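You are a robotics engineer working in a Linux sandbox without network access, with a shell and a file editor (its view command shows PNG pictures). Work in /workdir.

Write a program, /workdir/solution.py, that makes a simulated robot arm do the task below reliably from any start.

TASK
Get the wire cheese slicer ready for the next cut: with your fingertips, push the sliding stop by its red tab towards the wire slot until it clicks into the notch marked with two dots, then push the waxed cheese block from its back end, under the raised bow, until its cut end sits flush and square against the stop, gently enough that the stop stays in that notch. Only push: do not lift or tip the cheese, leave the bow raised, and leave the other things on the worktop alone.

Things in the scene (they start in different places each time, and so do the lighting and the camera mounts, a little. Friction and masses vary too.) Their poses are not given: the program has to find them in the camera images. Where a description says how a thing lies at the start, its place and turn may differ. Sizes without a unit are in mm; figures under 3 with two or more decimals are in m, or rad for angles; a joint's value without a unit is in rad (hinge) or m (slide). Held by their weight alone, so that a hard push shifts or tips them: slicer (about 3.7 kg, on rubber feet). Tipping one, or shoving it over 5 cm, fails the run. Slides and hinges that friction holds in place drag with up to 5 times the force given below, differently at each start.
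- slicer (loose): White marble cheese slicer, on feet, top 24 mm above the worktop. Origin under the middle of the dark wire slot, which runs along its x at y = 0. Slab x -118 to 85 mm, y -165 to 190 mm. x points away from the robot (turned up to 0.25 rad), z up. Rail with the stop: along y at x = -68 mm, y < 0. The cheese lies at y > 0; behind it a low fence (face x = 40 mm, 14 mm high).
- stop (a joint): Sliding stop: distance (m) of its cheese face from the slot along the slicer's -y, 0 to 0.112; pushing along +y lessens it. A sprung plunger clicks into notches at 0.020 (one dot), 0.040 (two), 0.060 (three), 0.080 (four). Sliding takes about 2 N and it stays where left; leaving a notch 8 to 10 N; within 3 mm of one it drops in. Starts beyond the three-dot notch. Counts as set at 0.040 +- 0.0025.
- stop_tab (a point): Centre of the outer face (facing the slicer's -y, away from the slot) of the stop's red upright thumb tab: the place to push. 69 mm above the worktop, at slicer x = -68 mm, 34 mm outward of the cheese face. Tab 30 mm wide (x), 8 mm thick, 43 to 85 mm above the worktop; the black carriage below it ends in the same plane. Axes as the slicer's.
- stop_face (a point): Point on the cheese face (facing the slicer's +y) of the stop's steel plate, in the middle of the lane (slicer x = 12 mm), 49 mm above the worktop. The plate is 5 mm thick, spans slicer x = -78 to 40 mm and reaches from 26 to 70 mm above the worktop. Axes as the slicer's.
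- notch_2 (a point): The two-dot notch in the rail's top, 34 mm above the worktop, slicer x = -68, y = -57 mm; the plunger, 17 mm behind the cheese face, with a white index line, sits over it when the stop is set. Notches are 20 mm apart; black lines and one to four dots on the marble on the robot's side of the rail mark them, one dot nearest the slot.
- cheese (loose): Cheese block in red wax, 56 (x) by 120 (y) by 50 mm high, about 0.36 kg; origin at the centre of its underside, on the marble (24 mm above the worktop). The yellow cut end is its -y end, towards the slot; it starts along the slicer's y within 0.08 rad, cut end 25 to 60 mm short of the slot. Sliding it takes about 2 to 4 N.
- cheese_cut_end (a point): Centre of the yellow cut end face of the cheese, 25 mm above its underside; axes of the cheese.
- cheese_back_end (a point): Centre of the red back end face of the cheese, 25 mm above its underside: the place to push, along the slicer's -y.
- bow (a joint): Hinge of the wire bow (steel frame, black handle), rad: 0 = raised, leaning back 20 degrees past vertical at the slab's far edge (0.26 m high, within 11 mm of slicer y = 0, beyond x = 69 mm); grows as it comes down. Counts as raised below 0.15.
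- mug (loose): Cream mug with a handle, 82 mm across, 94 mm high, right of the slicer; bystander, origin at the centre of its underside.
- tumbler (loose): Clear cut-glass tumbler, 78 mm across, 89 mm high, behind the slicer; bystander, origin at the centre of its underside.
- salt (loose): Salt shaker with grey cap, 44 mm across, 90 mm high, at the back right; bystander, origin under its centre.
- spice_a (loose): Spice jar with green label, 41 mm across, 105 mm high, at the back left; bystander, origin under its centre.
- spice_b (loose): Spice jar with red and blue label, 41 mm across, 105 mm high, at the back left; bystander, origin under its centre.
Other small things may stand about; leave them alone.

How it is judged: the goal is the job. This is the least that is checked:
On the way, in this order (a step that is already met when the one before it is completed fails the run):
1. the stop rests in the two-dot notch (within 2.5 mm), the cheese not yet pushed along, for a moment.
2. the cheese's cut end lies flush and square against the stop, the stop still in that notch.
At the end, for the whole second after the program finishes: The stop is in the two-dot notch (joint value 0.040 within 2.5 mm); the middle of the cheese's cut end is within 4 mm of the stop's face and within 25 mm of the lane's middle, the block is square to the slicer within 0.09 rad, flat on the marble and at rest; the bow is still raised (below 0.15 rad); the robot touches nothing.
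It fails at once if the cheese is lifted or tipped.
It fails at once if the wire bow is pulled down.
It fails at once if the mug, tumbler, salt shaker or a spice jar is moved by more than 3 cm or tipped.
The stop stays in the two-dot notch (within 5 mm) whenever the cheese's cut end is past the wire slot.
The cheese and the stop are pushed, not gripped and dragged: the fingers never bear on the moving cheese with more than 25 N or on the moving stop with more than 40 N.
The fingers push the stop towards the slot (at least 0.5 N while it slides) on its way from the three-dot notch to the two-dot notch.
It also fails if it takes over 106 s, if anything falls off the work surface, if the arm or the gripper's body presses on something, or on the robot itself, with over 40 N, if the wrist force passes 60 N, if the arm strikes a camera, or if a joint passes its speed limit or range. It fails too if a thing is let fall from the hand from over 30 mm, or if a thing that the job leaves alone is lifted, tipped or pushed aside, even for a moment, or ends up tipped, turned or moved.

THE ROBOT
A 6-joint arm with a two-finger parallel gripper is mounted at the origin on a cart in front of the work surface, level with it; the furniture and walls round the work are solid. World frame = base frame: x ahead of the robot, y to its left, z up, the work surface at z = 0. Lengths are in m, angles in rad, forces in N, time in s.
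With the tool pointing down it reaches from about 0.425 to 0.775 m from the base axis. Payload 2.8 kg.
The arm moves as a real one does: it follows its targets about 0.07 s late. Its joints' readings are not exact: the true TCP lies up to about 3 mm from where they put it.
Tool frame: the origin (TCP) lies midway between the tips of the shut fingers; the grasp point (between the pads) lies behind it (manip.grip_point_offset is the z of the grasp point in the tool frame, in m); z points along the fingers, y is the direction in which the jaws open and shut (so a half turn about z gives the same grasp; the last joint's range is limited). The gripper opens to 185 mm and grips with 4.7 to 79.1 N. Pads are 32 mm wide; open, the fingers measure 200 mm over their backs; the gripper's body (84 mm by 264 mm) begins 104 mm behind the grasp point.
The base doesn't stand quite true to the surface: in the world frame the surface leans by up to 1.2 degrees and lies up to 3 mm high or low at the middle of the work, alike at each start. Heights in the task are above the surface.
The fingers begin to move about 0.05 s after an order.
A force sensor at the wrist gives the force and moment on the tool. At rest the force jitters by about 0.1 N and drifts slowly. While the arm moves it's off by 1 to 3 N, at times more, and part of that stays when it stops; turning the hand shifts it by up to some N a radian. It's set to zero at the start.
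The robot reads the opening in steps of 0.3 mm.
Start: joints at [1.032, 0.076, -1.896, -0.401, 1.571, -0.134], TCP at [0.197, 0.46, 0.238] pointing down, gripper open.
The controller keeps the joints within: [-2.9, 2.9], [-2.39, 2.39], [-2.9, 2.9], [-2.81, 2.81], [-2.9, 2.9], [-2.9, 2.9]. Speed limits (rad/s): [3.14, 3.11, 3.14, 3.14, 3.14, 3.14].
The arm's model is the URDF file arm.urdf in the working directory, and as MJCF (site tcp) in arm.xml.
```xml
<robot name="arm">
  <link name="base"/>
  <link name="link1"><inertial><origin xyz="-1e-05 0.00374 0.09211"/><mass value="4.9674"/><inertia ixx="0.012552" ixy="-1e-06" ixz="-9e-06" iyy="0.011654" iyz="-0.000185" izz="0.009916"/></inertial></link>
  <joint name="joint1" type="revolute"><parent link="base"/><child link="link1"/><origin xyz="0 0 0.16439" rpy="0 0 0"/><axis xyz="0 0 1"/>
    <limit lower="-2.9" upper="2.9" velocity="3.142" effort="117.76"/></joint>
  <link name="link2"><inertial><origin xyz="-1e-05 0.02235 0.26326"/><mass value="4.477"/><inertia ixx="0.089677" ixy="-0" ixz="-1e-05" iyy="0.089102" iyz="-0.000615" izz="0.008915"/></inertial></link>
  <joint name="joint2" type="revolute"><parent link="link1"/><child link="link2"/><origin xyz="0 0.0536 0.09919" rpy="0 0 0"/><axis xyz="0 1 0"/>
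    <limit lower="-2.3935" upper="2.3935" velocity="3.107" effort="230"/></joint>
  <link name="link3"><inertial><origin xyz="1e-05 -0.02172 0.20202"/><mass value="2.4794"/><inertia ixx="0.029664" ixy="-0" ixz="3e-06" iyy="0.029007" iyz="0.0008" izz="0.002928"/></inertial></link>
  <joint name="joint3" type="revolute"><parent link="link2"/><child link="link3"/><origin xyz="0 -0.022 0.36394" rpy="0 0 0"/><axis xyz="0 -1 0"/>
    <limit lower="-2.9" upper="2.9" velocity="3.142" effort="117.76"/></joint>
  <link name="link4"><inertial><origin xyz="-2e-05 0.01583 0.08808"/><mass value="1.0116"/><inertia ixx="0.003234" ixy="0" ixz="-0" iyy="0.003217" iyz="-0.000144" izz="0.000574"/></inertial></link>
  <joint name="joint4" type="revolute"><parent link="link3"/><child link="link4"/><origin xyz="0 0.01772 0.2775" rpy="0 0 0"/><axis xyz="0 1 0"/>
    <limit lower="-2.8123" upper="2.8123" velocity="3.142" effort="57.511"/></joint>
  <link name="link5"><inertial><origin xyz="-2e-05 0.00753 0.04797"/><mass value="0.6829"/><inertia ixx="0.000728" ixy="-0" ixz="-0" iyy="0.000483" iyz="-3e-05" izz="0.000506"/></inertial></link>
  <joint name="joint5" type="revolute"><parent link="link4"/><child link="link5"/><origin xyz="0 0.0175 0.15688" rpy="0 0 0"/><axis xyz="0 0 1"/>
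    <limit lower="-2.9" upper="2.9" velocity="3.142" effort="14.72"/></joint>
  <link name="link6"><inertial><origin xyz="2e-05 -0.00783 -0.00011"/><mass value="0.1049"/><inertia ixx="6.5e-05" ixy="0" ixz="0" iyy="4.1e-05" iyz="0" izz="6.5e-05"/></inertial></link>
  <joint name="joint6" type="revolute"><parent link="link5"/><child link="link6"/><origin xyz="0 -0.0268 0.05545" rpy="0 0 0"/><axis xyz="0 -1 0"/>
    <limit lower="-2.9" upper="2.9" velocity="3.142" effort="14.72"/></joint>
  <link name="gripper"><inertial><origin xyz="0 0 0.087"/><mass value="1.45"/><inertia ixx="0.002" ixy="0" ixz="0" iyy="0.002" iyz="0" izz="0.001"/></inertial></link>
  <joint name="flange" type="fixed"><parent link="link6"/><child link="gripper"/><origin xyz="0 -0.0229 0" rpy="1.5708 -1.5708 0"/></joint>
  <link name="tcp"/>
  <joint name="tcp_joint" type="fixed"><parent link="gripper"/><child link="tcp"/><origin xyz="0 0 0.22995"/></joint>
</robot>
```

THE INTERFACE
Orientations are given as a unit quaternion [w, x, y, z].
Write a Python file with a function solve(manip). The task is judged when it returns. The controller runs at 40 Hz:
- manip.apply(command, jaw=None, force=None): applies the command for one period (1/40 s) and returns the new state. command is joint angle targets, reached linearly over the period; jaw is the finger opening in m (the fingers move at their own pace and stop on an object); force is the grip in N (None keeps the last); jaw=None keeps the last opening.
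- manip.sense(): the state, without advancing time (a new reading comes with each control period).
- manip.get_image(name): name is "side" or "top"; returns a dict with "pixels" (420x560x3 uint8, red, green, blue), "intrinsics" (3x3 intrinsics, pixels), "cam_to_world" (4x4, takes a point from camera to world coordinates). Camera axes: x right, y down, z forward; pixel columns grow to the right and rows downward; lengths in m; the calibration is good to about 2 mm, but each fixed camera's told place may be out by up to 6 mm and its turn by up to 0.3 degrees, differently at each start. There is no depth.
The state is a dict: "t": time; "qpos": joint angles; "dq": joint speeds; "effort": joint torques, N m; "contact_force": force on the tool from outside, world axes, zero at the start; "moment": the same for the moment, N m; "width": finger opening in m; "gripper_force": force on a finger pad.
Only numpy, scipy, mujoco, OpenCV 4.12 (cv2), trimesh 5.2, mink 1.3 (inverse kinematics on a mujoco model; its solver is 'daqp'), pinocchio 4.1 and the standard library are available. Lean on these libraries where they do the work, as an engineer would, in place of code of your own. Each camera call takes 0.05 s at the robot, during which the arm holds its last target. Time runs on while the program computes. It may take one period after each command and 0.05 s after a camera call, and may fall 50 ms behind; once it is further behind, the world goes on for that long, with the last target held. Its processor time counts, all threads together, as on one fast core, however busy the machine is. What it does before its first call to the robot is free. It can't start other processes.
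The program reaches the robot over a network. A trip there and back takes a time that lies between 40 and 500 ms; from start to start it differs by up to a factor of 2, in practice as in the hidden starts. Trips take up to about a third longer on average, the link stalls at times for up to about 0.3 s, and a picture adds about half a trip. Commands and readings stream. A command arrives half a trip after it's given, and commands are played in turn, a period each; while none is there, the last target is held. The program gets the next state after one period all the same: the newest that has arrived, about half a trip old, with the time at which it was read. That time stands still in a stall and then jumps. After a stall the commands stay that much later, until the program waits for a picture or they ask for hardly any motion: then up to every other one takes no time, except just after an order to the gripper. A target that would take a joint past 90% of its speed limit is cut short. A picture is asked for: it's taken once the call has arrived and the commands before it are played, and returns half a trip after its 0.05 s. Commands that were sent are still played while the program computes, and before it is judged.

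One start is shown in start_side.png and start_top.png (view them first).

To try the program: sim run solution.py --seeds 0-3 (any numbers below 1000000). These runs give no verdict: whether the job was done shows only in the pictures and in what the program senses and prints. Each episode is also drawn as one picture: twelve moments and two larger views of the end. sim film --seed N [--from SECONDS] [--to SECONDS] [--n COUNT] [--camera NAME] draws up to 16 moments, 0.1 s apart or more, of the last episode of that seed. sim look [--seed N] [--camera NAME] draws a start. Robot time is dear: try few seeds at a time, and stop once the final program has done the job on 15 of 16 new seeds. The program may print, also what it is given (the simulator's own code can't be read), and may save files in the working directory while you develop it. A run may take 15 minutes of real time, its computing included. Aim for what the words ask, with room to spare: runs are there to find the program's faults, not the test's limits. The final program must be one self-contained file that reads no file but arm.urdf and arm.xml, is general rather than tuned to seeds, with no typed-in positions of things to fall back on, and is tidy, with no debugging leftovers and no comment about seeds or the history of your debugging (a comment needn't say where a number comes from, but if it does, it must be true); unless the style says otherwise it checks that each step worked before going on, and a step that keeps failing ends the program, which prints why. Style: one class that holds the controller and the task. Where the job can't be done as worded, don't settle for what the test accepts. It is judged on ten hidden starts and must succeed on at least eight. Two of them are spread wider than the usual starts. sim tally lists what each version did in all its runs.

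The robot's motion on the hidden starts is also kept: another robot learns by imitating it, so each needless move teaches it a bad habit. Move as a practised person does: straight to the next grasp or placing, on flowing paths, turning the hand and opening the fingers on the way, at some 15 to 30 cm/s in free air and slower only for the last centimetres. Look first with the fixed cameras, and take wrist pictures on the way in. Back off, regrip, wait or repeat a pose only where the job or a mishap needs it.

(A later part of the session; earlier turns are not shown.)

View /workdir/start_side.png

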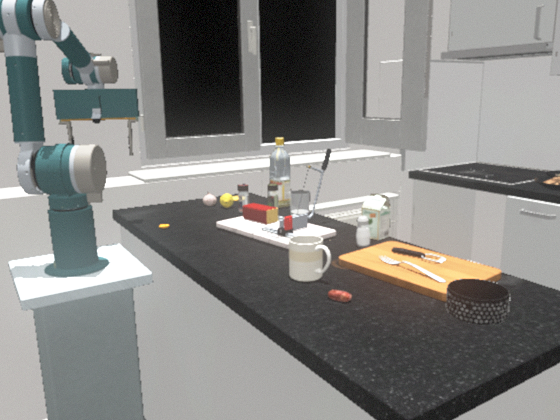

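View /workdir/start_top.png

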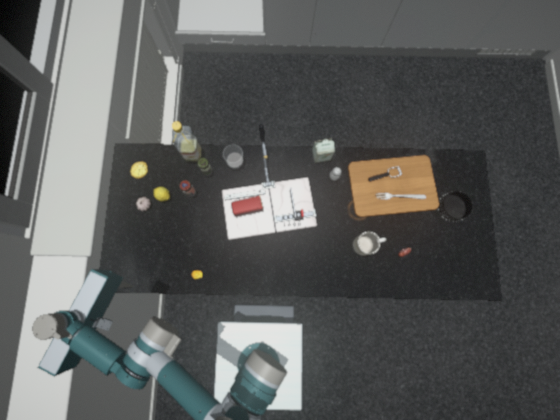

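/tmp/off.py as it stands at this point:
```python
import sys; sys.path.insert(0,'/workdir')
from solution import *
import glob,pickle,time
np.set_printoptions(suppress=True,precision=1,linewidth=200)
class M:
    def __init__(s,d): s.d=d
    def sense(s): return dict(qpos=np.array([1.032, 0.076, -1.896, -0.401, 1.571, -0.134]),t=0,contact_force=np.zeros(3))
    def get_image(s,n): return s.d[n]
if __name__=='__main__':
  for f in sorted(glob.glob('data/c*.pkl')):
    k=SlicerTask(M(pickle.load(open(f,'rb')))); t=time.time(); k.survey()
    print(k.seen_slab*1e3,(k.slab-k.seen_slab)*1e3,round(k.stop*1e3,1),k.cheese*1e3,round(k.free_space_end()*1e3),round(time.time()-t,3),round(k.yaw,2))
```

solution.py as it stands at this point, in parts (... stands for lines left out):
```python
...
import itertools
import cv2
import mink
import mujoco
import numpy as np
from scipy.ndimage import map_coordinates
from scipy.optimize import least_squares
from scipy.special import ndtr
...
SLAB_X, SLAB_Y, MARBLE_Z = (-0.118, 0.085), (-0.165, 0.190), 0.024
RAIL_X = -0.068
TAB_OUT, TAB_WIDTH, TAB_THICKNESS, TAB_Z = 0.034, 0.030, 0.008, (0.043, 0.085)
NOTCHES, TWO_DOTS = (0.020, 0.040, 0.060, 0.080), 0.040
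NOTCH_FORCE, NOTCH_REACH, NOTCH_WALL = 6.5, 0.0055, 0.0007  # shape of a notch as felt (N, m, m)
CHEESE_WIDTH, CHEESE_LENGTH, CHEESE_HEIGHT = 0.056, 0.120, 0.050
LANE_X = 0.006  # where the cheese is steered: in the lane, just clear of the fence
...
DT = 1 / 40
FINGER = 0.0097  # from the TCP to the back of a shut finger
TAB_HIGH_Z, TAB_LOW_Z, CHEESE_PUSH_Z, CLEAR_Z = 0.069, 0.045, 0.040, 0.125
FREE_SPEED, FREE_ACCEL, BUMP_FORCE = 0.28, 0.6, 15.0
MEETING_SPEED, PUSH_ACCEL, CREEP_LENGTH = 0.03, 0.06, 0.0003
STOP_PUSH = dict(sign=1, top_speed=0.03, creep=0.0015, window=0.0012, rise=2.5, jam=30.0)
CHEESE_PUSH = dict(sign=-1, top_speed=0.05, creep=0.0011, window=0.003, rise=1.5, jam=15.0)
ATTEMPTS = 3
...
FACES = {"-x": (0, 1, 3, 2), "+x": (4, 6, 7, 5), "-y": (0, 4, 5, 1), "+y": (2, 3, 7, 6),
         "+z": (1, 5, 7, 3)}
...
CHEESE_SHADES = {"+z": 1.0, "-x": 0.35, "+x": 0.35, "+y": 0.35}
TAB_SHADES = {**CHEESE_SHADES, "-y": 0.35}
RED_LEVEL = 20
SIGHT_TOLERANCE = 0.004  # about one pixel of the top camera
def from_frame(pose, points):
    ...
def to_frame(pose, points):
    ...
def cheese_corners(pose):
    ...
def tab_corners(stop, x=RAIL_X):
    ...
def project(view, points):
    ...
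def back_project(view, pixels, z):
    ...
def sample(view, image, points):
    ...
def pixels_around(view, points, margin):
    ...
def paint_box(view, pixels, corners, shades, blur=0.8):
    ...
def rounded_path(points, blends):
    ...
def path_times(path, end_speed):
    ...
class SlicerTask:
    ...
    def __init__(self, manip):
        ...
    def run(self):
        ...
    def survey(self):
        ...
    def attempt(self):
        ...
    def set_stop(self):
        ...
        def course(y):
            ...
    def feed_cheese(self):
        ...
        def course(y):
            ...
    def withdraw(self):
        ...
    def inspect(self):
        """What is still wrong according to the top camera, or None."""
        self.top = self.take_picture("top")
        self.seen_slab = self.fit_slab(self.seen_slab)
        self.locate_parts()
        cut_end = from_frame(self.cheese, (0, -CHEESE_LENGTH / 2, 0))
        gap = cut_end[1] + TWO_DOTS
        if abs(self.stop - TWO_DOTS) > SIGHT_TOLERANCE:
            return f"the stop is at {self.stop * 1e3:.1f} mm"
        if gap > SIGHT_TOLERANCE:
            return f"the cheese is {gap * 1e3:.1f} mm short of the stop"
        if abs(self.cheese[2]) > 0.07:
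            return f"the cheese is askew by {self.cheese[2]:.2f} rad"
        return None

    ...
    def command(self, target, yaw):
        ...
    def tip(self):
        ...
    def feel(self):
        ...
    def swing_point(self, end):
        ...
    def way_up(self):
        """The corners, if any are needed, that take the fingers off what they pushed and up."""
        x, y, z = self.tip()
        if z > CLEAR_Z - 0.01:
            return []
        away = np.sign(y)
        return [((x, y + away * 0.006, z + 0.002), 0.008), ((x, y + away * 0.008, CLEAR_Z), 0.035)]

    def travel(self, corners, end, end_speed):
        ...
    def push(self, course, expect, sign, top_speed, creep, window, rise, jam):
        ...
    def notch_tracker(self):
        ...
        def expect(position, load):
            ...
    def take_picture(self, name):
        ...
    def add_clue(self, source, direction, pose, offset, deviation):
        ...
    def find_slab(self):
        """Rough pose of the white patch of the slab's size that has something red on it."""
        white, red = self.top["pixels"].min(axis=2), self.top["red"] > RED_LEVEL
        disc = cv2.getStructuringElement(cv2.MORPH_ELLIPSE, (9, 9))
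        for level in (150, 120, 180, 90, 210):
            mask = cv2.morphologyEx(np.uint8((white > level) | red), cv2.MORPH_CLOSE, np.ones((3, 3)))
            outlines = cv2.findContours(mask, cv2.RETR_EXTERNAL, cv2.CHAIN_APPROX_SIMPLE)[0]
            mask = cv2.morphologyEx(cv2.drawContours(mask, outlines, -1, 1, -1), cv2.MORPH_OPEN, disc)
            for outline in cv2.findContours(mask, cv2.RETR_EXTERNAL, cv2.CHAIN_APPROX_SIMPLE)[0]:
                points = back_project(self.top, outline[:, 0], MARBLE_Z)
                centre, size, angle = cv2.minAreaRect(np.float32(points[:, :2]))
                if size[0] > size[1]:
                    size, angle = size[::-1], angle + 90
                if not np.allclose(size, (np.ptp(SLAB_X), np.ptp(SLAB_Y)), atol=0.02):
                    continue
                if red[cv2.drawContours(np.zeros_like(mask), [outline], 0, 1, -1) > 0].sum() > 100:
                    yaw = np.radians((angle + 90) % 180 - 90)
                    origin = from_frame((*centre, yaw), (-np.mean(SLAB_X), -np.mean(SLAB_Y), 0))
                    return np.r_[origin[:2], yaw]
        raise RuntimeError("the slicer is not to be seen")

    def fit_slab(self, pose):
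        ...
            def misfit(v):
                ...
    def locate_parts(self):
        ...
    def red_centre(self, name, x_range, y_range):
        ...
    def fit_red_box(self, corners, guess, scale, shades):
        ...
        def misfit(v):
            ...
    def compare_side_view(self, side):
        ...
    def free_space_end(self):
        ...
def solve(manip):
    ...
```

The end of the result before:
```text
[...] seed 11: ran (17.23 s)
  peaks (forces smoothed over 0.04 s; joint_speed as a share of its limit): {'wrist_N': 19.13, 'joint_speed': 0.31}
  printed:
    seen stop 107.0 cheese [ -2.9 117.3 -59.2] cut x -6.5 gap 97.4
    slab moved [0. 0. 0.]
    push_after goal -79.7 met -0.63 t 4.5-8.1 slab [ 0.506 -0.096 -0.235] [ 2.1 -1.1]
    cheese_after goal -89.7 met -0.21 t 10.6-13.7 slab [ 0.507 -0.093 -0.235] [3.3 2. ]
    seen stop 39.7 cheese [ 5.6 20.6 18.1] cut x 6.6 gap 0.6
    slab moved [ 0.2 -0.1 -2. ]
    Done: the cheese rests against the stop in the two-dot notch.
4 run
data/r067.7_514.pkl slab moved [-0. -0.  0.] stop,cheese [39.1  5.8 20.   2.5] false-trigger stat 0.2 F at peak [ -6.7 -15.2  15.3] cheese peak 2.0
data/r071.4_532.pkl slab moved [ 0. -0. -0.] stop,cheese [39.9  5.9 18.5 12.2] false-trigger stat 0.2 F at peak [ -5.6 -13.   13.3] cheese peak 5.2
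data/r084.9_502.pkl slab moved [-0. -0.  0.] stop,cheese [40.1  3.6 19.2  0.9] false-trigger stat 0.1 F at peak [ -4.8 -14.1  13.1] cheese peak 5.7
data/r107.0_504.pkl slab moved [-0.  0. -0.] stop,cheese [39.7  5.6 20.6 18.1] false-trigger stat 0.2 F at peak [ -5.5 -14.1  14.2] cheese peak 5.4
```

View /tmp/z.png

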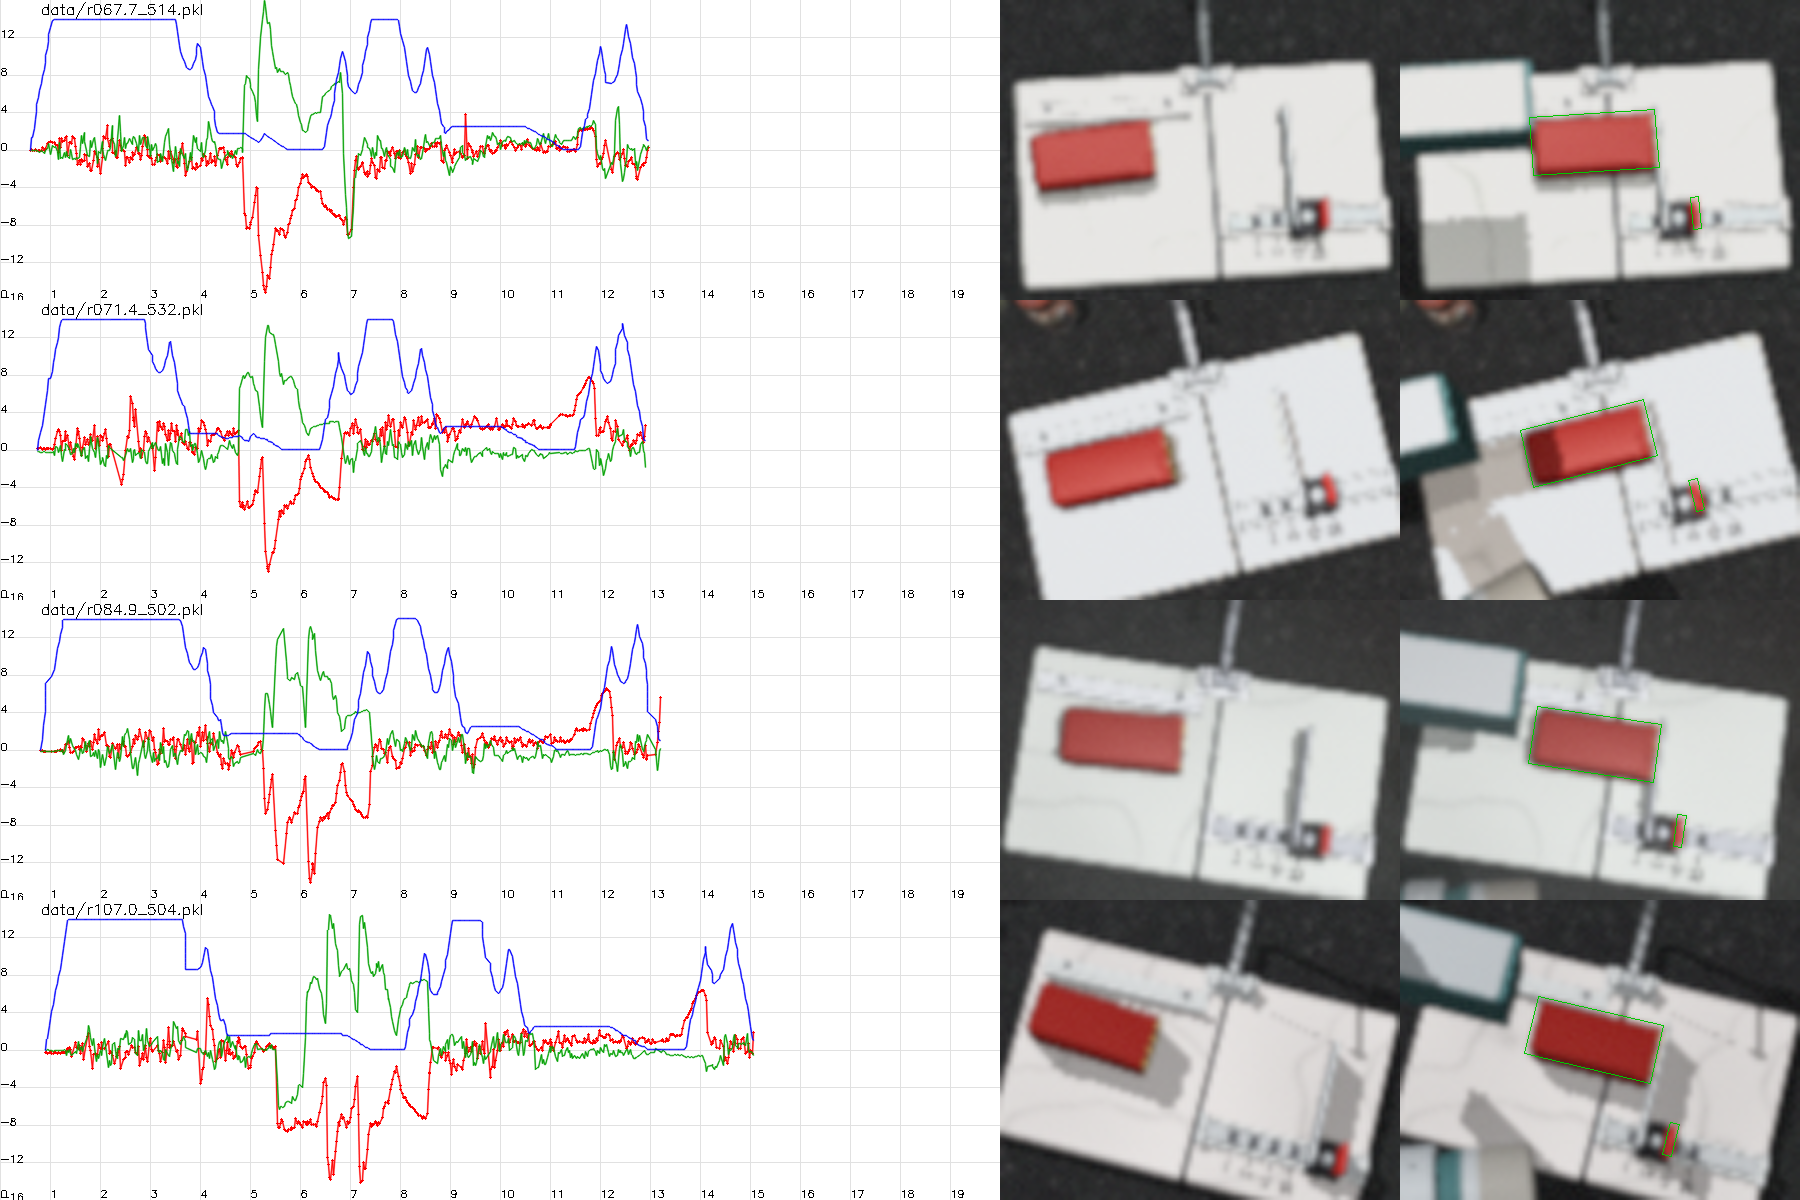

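```bash
cd /workdir; python - <<'E'
s=open('solution.py').read()
def rep(a,b):
    global s
    assert s.count(a)==1,a
    s=s.replace(a,b)
rep("""        away = np.sign(y)
        return [((x, y + away * 0.006, z + 0.002), 0.008), ((x, y + away * 0.008, CLEAR_Z), 0.035)]""",
"""        away = np.sign(y)  # both pushes are towards the slot
        return [((x, y + away * 0.013, z), 0.007), ((x, y + away * 0.013, CLEAR_Z), 0.035)]""")
rep("""        if abs(self.stop - TWO_DOTS) > SIGHT_TOLERANCE:
            return f"the stop is at {self.stop * 1e3:.1f} mm"
        if gap > SIGHT_TOLERANCE:
            return f"the cheese is {gap * 1e3:.1f} mm short of the stop"
        if abs(self.cheese[2]) > 0.07:
            return f"the cheese is askew by {self.cheese[2]:.2f} rad"
""","""        print(f"Seen: stop at {self.stop * 1e3:.1f} mm; cut end {gap * 1e3:.1f} mm short of its place, "
              f"at x = {cut_end[0] * 1e3:.1f} mm, turned {self.cheese[2]:.3f} rad.")
        if abs(self.stop - TWO_DOTS) > SIGHT_TOLERANCE:
            return "the stop is not in the two-dot notch"
        if gap > SIGHT_TOLERANCE:
            return "the cheese is short of the stop"
        if abs(self.cheese[2]) > 0.07:
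            return "the cheese is askew"
        if abs(cut_end[0] - LANE_X) > 0.018:
            return "the cheese is out of the lane"
""")
open('solution.py','w').write(s)
E
sed -n 18,45p solution.py; sed -n 135,345p solution.py; sim run solution.py --seeds 100-107
```

```text

# The slicer and the cheese (m).
SLAB_X, SLAB_Y, MARBLE_Z = (-0.118, 0.085), (-0.165, 0.190), 0.024
RAIL_X = -0.068
TAB_OUT, TAB_WIDTH, TAB_THICKNESS, TAB_Z = 0.034, 0.030, 0.008, (0.043, 0.085)
NOTCHES, TWO_DOTS = (0.020, 0.040, 0.060, 0.080), 0.040
NOTCH_FORCE, NOTCH_REACH, NOTCH_WALL = 6.5, 0.0055, 0.0007  # shape of a notch as felt (N, m, m)
CHEESE_WIDTH, CHEESE_LENGTH, CHEESE_HEIGHT = 0.056, 0.120, 0.050
LANE_X = 0.006  # where the cheese is steered: in the lane, just clear of the fence

# The hand and its motion (m, s, N).
DT = 1 / 40
FINGER = 0.0097  # from the TCP to the back of a shut finger
TAB_HIGH_Z, TAB_LOW_Z, CHEESE_PUSH_Z, CLEAR_Z = 0.069, 0.045, 0.040, 0.125
FREE_SPEED, FREE_ACCEL, BUMP_FORCE = 0.28, 0.6, 15.0
MEETING_SPEED, PUSH_ACCEL, CREEP_LENGTH = 0.03, 0.06, 0.0003
STOP_PUSH = dict(sign=1, top_speed=0.03, creep=0.0015, window=0.0012, rise=2.5, jam=30.0)
CHEESE_PUSH = dict(sign=-1, top_speed=0.05, creep=0.0011, window=0.003, rise=1.5, jam=15.0)
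ATTEMPTS = 3

# Corner numbers of a box's faces, anticlockwise seen from outside.
FACES = {"-x": (0, 1, 3, 2), "+x": (4, 6, 7, 5), "-y": (0, 4, 5, 1), "+y": (2, 3, 7, 6),
         "+z": (1, 5, 7, 3)}
# How red each face looks; the cheese's -y face is the yellow cut end.
CHEESE_SHADES = {"+z": 1.0, "-x": 0.35, "+x": 0.35, "+y": 0.35}
TAB_SHADES = {**CHEESE_SHADES, "-y": 0.35}
RED_LEVEL = 20
SIGHT_TOLERANCE = 0.004  # about one pixel of the top camera
    speed = np.sqrt(np.maximum(np.minimum(speeding_up, slowing_down), 0))
    return np.r_[0, np.cumsum(2 * lengths / (speed[1:] + speed[:-1]))]


class SlicerTask:
    """The arm's controller and the job. A step that goes wrong raises RuntimeError."""

    def __init__(self, manip):
        self.manip = manip
        model = mujoco.MjModel.from_xml_path("arm.xml")
        self.commanded, self.measured = mink.Configuration(model), mink.Configuration(model)
        self.tcp_task = mink.FrameTask("tcp", "site", position_cost=1.0, orientation_cost=1.0)
        self.state = manip.sense()
        self.commanded.update(self.state["qpos"])
        tcp = self.commanded.get_transform_frame_to_world("tcp", "site")
        self.target, self.yaw = tcp.translation(), tcp.rotation().compute_yaw_radians()
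        self.top = None  # the latest picture from above
        self.seen_slab = None  # the slicer's pose according to the top camera
        self.slab = None  # the slicer's pose according to all that is known
        self.clues = {}  # weighted measurements of the slicer's place, by their source
        self.stop = self.cheese = None  # the stop's setting and the cheese's pose

    # The job

    def run(self):
        try:
            self.survey()
            for _ in range(ATTEMPTS):
                self.attempt()
                fault = self.inspect()
                if fault is None:
                    print("Done: the cheese rests against the stop in the two-dot notch.")
                    return
                print(f"Not ready yet: {fault}.")
            print(f"Giving up after {ATTEMPTS} attempts: {fault}.")
        except RuntimeError as error:
            print(f"Giving up: {error}.")

    def survey(self):
        self.top, side = self.take_picture("top"), self.take_picture("side")
        self.seen_slab = self.fit_slab(self.find_slab())
        self.locate_parts()
        self.add_clue("top x", (1, 0), self.seen_slab, 0.0, 0.004)
        self.add_clue("top y", (0, 1), self.seen_slab, 0.0, 0.004)
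        self.compare_side_view(side)

    def attempt(self):
        if self.stop < TWO_DOTS - SIGHT_TOLERANCE:
            raise RuntimeError("the stop is past the two-dot notch, and its tab only pushes it further")
        try:
            if "notch" not in self.clues or self.stop > TWO_DOTS + SIGHT_TOLERANCE:
                self.set_stop()
            self.feed_cheese()
        except RuntimeError as error:
            print(f"Step broken off: {error}.")
        self.withdraw()

    def set_stop(self):
        """Push the tab until the stop has dropped into the two-dot notch and resists."""
        seat = -TWO_DOTS - TAB_OUT - FINGER

        def course(y):
            # Wiping down the tab while it passes the notches presses the slicer onto its feet.
            return RAIL_X, y, np.interp(y - seat, (-0.050, -0.006), (TAB_HIGH_Z, TAB_LOW_Z))

        touch = -self.stop - TAB_OUT - FINGER
        spare = touch - FINGER - self.free_space_end()
        behind = touch - np.clip(spare / 2, 0.009, 0.018)
        above = (RAIL_X, behind, CLEAR_Z + 0.03)
        self.travel([(self.swing_point(above), 0.3), (above, 0.06), (course(behind), 0.012)],
                    course(behind + 0.009), MEETING_SPEED)
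        felt = self.push(course, self.notch_tracker(), **STOP_PUSH)
        self.add_clue("notch", (-np.sin(self.slab[2]), np.cos(self.slab[2])), self.slab, felt - seat, 0.0002)

    def feed_cheese(self):
        """Push the cheese's back end, steering it into the lane, until it meets the stop."""
        back_x, back_y, _ = from_frame(self.cheese, (0, CHEESE_LENGTH / 2, 0))
        touch, flush = back_y + FINGER, -TWO_DOTS + CHEESE_LENGTH + FINGER
        slant = np.clip((LANE_X - back_x) / max(touch - flush, 0.05), -0.12, 0.12)

        def course(y):
            # The fingers sit off-centre so that the slanting push passes near the block's middle.
            return back_x + slant * (touch - y - CHEESE_LENGTH / 4), y, CHEESE_PUSH_Z

        behind = course(touch + 0.009)
        self.travel([*self.way_up(), ((*behind[:2], CLEAR_Z), 0.035), (behind, 0.012)],
                    course(touch + 0.003), MEETING_SPEED)
        self.push(course, lambda position, load: (-flush, True), **CHEESE_PUSH)

    def withdraw(self):
        """Take the hand up and away, out of the top camera's view of the cheese and the tab."""
        self.travel(self.way_up(), (-0.01, 0.22, CLEAR_Z + 0.025), 0.0)

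    def inspect(self):
        """What is still wrong according to the top camera, or None."""
        self.top = self.take_picture("top")
        self.seen_slab = self.fit_slab(self.seen_slab)
        self.locate_parts()
        cut_end = from_frame(self.cheese, (0, -CHEESE_LENGTH / 2, 0))
        gap = cut_end[1] + TWO_DOTS
        print(f"Seen: stop at {self.stop * 1e3:.1f} mm; cut end {gap * 1e3:.1f} mm short of its place, "
              f"at x = {cut_end[0] * 1e3:.1f} mm, turned {self.cheese[2]:.3f} rad.")
        if abs(self.stop - TWO_DOTS) > SIGHT_TOLERANCE:
            return "the stop is not in the two-dot notch"
        if gap > SIGHT_TOLERANCE:
            return "the cheese is short of the stop"
        if abs(self.cheese[2]) > 0.07:
            return "the cheese is askew"
        if abs(cut_end[0] - LANE_X) > 0.018:
            return "the cheese is out of the lane"
        return None

    # Motion

    def command(self, target, yaw):
        """One control period with the shut fingers pointing down at a world position."""
        self.tcp_task.set_target(mink.SE3.from_rotation_and_translation(
            mink.SO3.from_rpy_radians(np.pi, 0.0, yaw), target))
        for _ in range(2):
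            step = mink.solve_ik(self.commanded, [self.tcp_task], 1.0, "daqp", damping=1e-6)
            self.commanded.integrate_inplace(step, 1.0)
        self.target, self.yaw = target, yaw
        self.state = self.manip.apply(self.commanded.q.copy(), jaw=0.0, force=40.0)

    def tip(self):
        """Where the fingertips have been told to be."""
        return to_frame(self.slab, self.target)

    def feel(self):
        """Where the fingertips are and the force on them, by the newest reading."""
        self.measured.update(self.state["qpos"])
        position = self.measured.get_transform_frame_to_world("tcp", "site").translation()
        return to_frame(self.slab, position), to_frame((0, 0, self.slab[2]), self.state["contact_force"])

    def swing_point(self, end):
        """A corner on the way to `end` that keeps the hand from cutting in towards the base."""
        ends = np.array([self.target, from_frame(self.slab, end)])
        middle = ends.mean(0)
        middle[:2] *= np.linalg.norm(ends[:, :2], axis=1).mean() / np.linalg.norm(middle[:2])
        return to_frame(self.slab, middle)

    def way_up(self):
        """The corners, if any are needed, that take the fingers off what they pushed and up."""
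        x, y, z = self.tip()
        if z > CLEAR_Z - 0.01:
            return []
        away = np.sign(y)  # both pushes are towards the slot
        return [((x, y + away * 0.013, z), 0.007), ((x, y + away * 0.013, CLEAR_Z), 0.035)]

    def travel(self, corners, end, end_speed):
        """Flow past the (point, blend) corners to `end`, turning the hand square to the slicer."""
        points = from_frame(self.slab, [point for point, _ in corners] + [end])
        if np.linalg.norm(points[-1] - self.target) < 0.001:
            return
        path = rounded_path(np.vstack([self.target, points]), [blend for _, blend in corners])
        times = path_times(path, end_speed)
        first_yaw, first_force = self.yaw, np.linalg.norm(self.state["contact_force"])
        for t in np.linspace(0, times[-1], int(np.ceil(times[-1] / DT)) + 1)[1:]:
            u = min(1.0, t / (0.8 * times[-1]))
            self.command(np.array([np.interp(t, times, axis) for axis in path.T]),
                         first_yaw + (self.slab[2] - first_yaw) * u * u * (3 - 2 * u))
            if np.linalg.norm(self.state["contact_force"]) > first_force + BUMP_FORCE:
                raise RuntimeError("the hand bumped into something")

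    def push(self, course, expect, sign, top_speed, creep, window, rise, jam):
        """Push along course(y) until a resistance is met; return the position at which it was.

        A position is sign * y. expect(position, load) gives the earliest position at which the
        resistance may come and whether that is certain. The readings lag, so the hand slows to
        a creep just before it. From `window` before it, a `rise` in the load ends the push.
        """
        speed = MEETING_SPEED
        positions, loads, last_time = [], [], None
        while True:
            if self.state["t"] != last_time:
                last_time = self.state["t"]
                position, force = self.feel()
                positions.append(sign * position[1])
                loads.append(-sign * force[1])
                goal, certain = expect(positions[-1], loads[-1])
                if loads[-1] - loads[0] > jam:
                    raise RuntimeError("the push is jammed")
                if certain and positions[-1] > goal - window:
                    recent = np.array(loads)[np.array(positions) > positions[-1] - 0.004]
                    if np.mean(loads[-2:]) > np.percentile(recent, 15) + rise:
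                        return positions[-1]
            remaining = goal - CREEP_LENGTH - sign * self.tip()[1]
            if remaining < -(0.007 if certain else 0.03):
                raise RuntimeError("the push met no resistance where it should have")
            braking = np.sqrt(2 * PUSH_ACCEL * max(remaining, 0.0))
            speed = max(creep, min(top_speed, braking, speed + 3 * PUSH_ACCEL * DT))
            self.command(from_frame(self.slab, course(self.tip()[1] + sign * speed * DT)), self.yaw)

    def notch_tracker(self):
        """An `expect` for the stop's push, which matches the force felt to the row of notches.

        Every combination of the slicer's offset along the rail, the stop's starting place and
        its friction is scored by least squares, with the sensor's bias left free.
        """
        doubt = 0.001 if "notch" in self.clues else 0.016
        offset, start, friction = (grid.ravel() for grid in np.meshgrid(
            np.arange(-doubt, doubt, 0.00025), self.stop + np.linspace(-0.002, 0.002, 5),
            np.arange(1.5, 11.0, 1.0)))
        seats = offset - TWO_DOTS - TAB_OUT - FINGER
        total, squares = np.zeros_like(offset), (offset / 0.004) ** 2
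        used = []

        def expect(position, load):
            if not used or position > used[-1] + 0.0001:
                used.append(position)
                stop = TWO_DOTS + seats - position
seed 100: ran (15.68 s)
  peaks (forces smoothed over 0.04 s; joint_speed as a share of its limit): {'wrist_N': 16.72, 'joint_speed': 0.27}
  printed:
    Seen: stop at 39.8 mm; cut end -0.4 mm short of its place, at x = 6.2 mm, turned 0.003 rad.
    Done: the cheese rests against the stop in the two-dot notch.
seed 101: ran (16.37 s)
  peaks (forces smoothed over 0.04 s; joint_speed as a share of its limit): {'wrist_N': 14.83, 'joint_speed': 0.24}
  printed:
    Seen: stop at 39.3 mm; cut end 0.4 mm short of its place, at x = 5.7 mm, turned 0.010 rad.
    Done: the cheese rests against the stop in the two-dot notch.
seed 102: ran (16.17 s)
  peaks (forces smoothed over 0.04 s; joint_speed as a share of its limit): {'wrist_N': 15.12, 'joint_speed': 0.23}
  printed:
    Seen: stop at 40.1 mm; cut end -0.4 mm short of its place, at x = 5.4 mm, turned 0.004 rad.
    Done: the cheese rests against the stop in the two-dot notch.
seed 103: ran (15.48 s)
  peaks (forces smoothed over 0.04 s; joint_speed as a share of its limit): {'wrist_N': 13.38, 'joint_speed': 0.24}
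  printed:
    Seen: stop at 39.5 mm; cut end -0.6 mm short of its place, at x = 5.9 mm, turned -0.003 rad.
    Done: the cheese rests against the stop in the two-dot notch.
seed 104: ran (16.06 s)
  peaks (forces smoothed over 0.04 s; joint_speed as a share of its limit): {'wrist_N': 17.35, 'joint_speed': 0.28}
  printed:
    Seen: stop at 39.5 mm; cut end -0.9 mm short of its place, at x = 6.5 mm, turned 0.003 rad.
    Done: the cheese rests against the stop in the two-dot notch.
seed 105: ran (14.76 s)
  peaks (forces smoothed over 0.04 s; joint_speed as a share of its limit): {'wrist_N': 19.58, 'joint_speed': 0.24}
  printed:
    Seen: stop at 40.1 mm; cut end -1.4 mm short of its place, at x = 4.4 mm, turned -0.009 rad.
    Done: the cheese rests against the stop in the two-dot notch.
seed 106: ran (15.39 s)
  peaks (forces smoothed over 0.04 s; joint_speed as a share of its limit): {'wrist_N': 14.94, 'joint_speed': 0.22}
  printed:
    Seen: stop at 40.9 mm; cut end -0.1 mm short of its place, at x = 9.5 mm, turned 0.017 rad.
    Done: the cheese rests against the stop in the two-dot notch.
seed 107: ran (14.31 s)
  peaks (forces smoothed over 0.04 s; joint_speed as a share of its limit): {'wrist_N': 14.1, 'joint_speed': 0.29}
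  printed:
    Seen: stop at 39.3 mm; cut end 0.1 mm short of its place, at x = 1.4 mm, turned -0.004 rad.
    Done: the cheese rests against the stop in the two-dot notch.
seed 100 drawn, picture: /workdir/pics/film_41_100.png
seed 101 drawn, picture: /workdir/pics/film_41_101.png
seed 102 drawn, picture: /workdir/pics/film_41_102.png
seed 103 drawn, picture: /workdir/pics/film_41_103.png
seed 104 drawn, picture: /workdir/pics/film_41_104.png
seed 105 drawn, picture: /workdir/pics/film_41_105.png
seed 106 drawn, picture: /workdir/pics/film_41_106.png
seed 107 drawn, picture: /workdir/pics/film_41_107.png
8 run
```

```bash
cd /workdir; cat > /tmp/st.py <<'E'
import sys; sys.path[:0]=['/workdir','/tmp']
from off import *
import copy
rng=np.random.default_rng(0)
for name in ('dark','vdark','bright','warm','cool','haze','mug'):
    E=[];fail=0;side=0
    for f in sorted(glob.glob('data/c*.pkl')):
        d=pickle.load(open(f,'rb')); k=SlicerTask(M(d)); k.survey(); ref=np.r_[k.seen_slab,k.stop,k.cheese,k.slab[:2]]
        for n in d:
            p=d[n]['pixels'].astype(float)
            p={'dark':p*.7,'vdark':p*.55,'bright':p*1.3,'warm':p*[1.08,.97,.82],'cool':p*[.85,.97,1.08],'haze':p*.8+45,'mug':p}[name]
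            p=np.uint8(np.clip(p+rng.normal(0,2,p.shape),0,255))
            if name=='mug' and n=='top':
                c=project(d[n],from_frame(k.seen_slab,[rng.uniform(-.1,.05),-.165-.046,.024])); cv2.circle(p,tuple(np.int32(c).tolist()),11,(215,210,200),-1)
            d[n]['pixels']=p
        k=SlicerTask(M(d))
        try: k.survey(); E.append(np.r_[k.seen_slab,k.stop,k.cheese,k.slab[:2]]-ref); side+='side' in k.clues
        except RuntimeError as e: fail+=1; print(e)
    print(name,fail,side,np.abs(E).max(0)*1e3)
E
python /tmp/st.py
```

View /workdir/pics/film_41_107.png

```text
dark 0 16 [0.  0.  0.4 0.1 0.2 0.3 4.5 0.3 0.2]
vdark 0 16 [0.  0.  0.2 0.2 0.2 0.3 5.6 0.3 0.1]
bright 0 16 [0.1 0.3 0.7 0.7 0.3 0.7 3.8 0.4 0.5]
warm 0 16 [0.1 0.1 0.3 0.2 0.2 0.7 3.2 0.5 0.3]
cool 0 16 [ 0.1  0.1  0.2  1.6  1.4  1.4 15.7  0.5  0.3]
haze 0 16 [0.1 0.  0.2 0.4 0.6 0.3 5.7 0.3 0.2]
the slicer is not to be seen
the slicer is not to be seen
the slicer is not to be seen
the slicer is not to be seen
mug 4 11 [158.2 455.6  80.2  45.3  18.7  24.5  63.  158.5 455.8]
```

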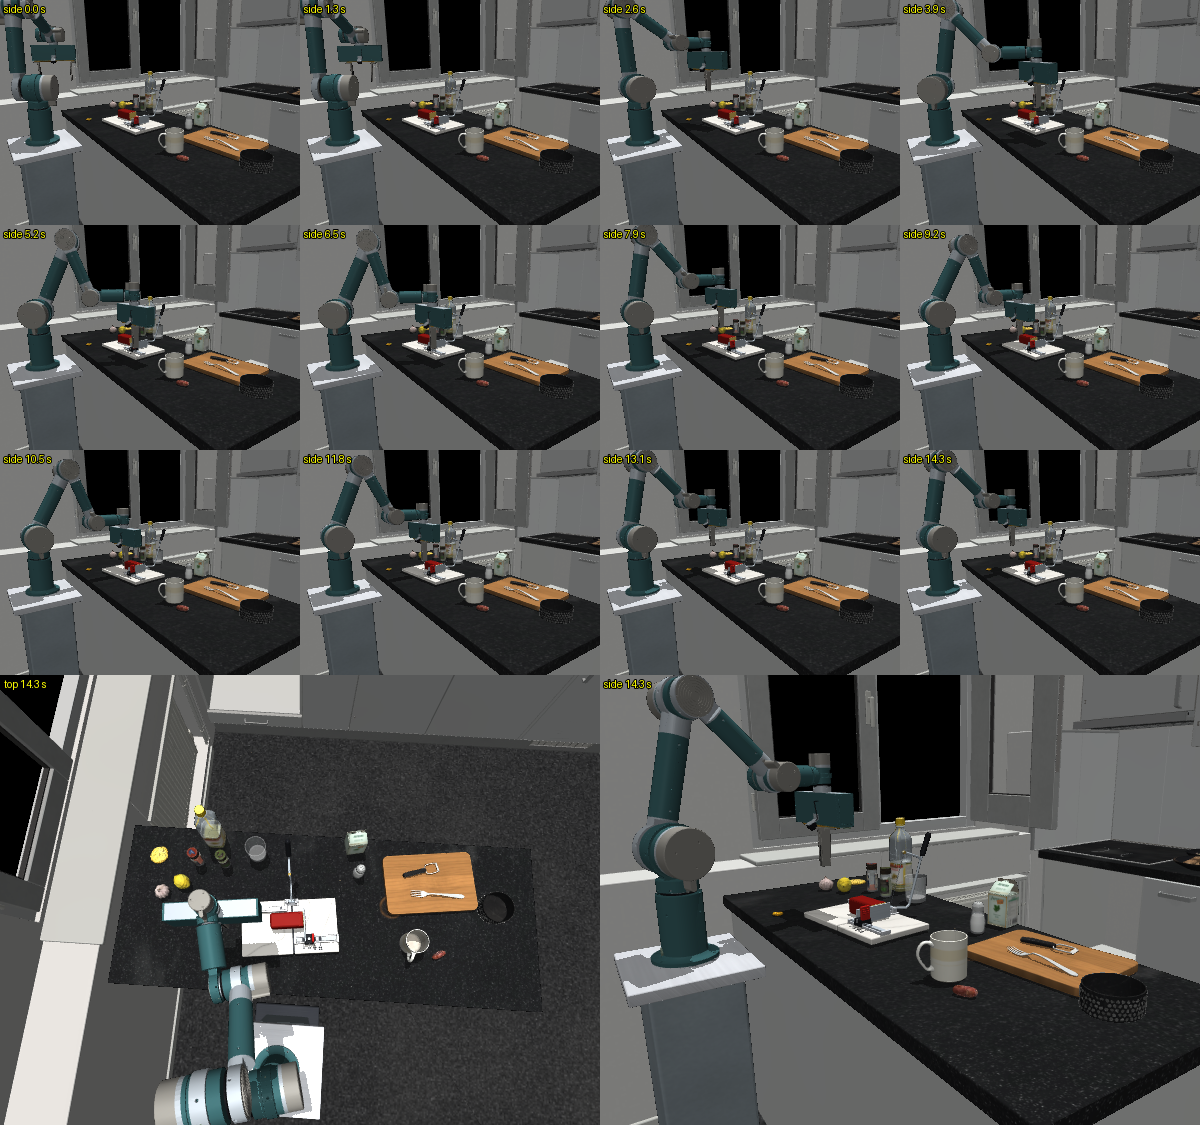

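```bash
cd /workdir; python - <<'E'
s=open('solution.py').read()
def rep(a,b):
    global s
    assert s.count(a)==1,a
    s=s.replace(a,b)
rep("cv2.MORPH_ELLIPSE, (9, 9))","cv2.MORPH_ELLIPSE, (35, 35))  # fits in the slab, not in the mug")
rep("""                if red[cv2.drawContours(np.zeros_like(mask), [outline], 0, 1, -1) > 0].sum() > 100:
""","""                patch = cv2.drawContours(np.zeros_like(mask), [outline], 0, 1, -1) > 0
                if np.mean(white[patch] > level) > 0.5 and 0.03 < red[patch].mean() < 0.25:
""")
rep('''cut end {gap * 1e3:.1f} mm short of its place, "
              f"at x = {cut_end[0] * 1e3:.1f} mm, turned''','''cut end at x = {cut_end[0] * 1e3:.1f} mm, "
              f"y = {cut_end[1] * 1e3:.1f} mm, turned''')
rep("        gap = cut_end[1] + TWO_DOTS\n",""); rep("if gap > SIGHT","if cut_end[1] + TWO_DOTS > SIGHT")
open('solution.py','w').write(s)
E
python /tmp/st.py; python /tmp/off.py
```

```text
dark 0 16 [0.  0.1 0.4 0.1 0.2 0.3 4.5 0.3 0.2]
the slicer is not to be seen
the slicer is not to be seen
the slicer is not to be seen
vdark 3 13 [0.  0.  0.2 0.1 0.2 0.3 4.9 0.3 0.1]
bright 0 16 [0.2 0.3 0.7 0.7 0.3 0.7 3.8 0.4 0.5]
warm 0 16 [0.1 0.1 0.3 0.2 0.2 0.7 3.2 0.5 0.3]
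cool 0 16 [ 0.1  0.1  0.2  1.6  1.4  1.4 15.7  0.5  0.3]
haze 0 16 [0.  0.1 0.2 0.4 0.6 0.3 5.7 0.3 0.1]
mug 0 16 [0.  0.1 0.1 0.2 0.2 0.3 5.2 0.3 0.1]
[ 564.8   60.5 -246.2] [-2.   1.1  0. ] 90.8 [  1.5 116.7  41. ] -235 0.059 1.17
[ 577.6  -50.8 -206.3] [-2.7  1.5  0. ] 80.2 [ -0.5 110.3 -60.7] -235 0.054 1.17
[556.8 -89.7  42.8] [-0.3  0.2  0. ] 97.8 [ -4.5  99.6 -55.9] -235 0.049 1.17
[578.3 141.5 223.6] [ 5.7 -2.9  0. ] 90.0 [ -2.4  99.  -14.1] -235 0.049 1.17
[ 572.9  -75.6 -215.2] [ 2.3 -1.4  0. ] 103.5 [  0.2  97.  -52.5] -235 0.05 1.17
[ 598.3   88.3 -135.3] [-3.6  1.9  0. ] 101.4 [ -2.6 114.9  57.6] -235 0.048 1.17
[566.8  85.2 -59.7] [ 0.6 -0.3  0. ] 95.8 [  3.2 106.3 -24.5] -235 0.062 1.17
[ 532.7   93.1 -111.1] [-1.5  0.7  0. ] 68.5 [ -4.6  96.7 -77.3] -235 0.053 1.17
[ 502.  -123.7 -177.5] [-1.5  0.8  0. ] 84.9 [-1.1 89.  64.8] -235 0.052 1.17
[532.   89.  142.6] [ 2. -1.  0.] 71.4 [  2.1  97.6 -17.2] -235 0.051 1.17
[ 514.2 -134.1  136.1] [-5.4  3.   0. ] 67.7 [  1.1 116.8  70.6] -213 0.052 1.17
[ 503.9  -95.1 -234.8] [ 2.1 -1.1  0. ] 107.0 [ -2.9 117.3 -59.2] -235 0.055 1.17
[ 600.   -76.9 -165. ] [-2.9  1.7  0. ] 105.4 [ -2.   92.1 -67.7] -235 0.051 1.17
[ 574.    83.1 -121.7] [-2.1  1.1  0. ] 106.2 [ -4.9 118.1 -90. ] -235 0.052 1.17
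[ 546.9  120.5 -227.1] [ 0.9 -0.4  0. ] 86.6 [  0.3  88.8 -33.1] -235 0.049 1.17
[537.7  43.5 183.8] [ 0.6 -0.3  0. ] 86.5 [ -0.6 103.3  36.5] -235 0.052 1.17
```

```bash
cd /workdir; sed -i 's/(150, 120, 180, 90, 210)/(150, 120, 180, 90, 210, 70)/; s/np.ones((3, 3))/np.ones((5, 5))/' solution.py; python /tmp/st.py
```

```text
dark 0 16 [0.5 0.1 7.3 0.4 1.2 0.3 3.8 0.5 0.2]
vdark 0 16 [ 3.6  0.4 53.1  3.4  8.8  0.8 54.8  4.2  0.1]
bright 0 16 [0.2 0.3 0.7 0.7 0.3 0.7 3.8 0.4 0.5]
warm 0 16 [0.1 0.1 0.3 0.2 0.2 0.7 3.2 0.5 0.3]
cool 0 16 [ 0.1  0.1  0.2  1.6  1.4  1.4 15.7  0.5  0.3]
haze 0 16 [0.  0.1 0.2 0.4 0.6 0.3 5.7 0.3 0.1]
mug 0 16 [0.  0.1 0.1 0.2 0.2 0.3 5.2 0.3 0.1]
```

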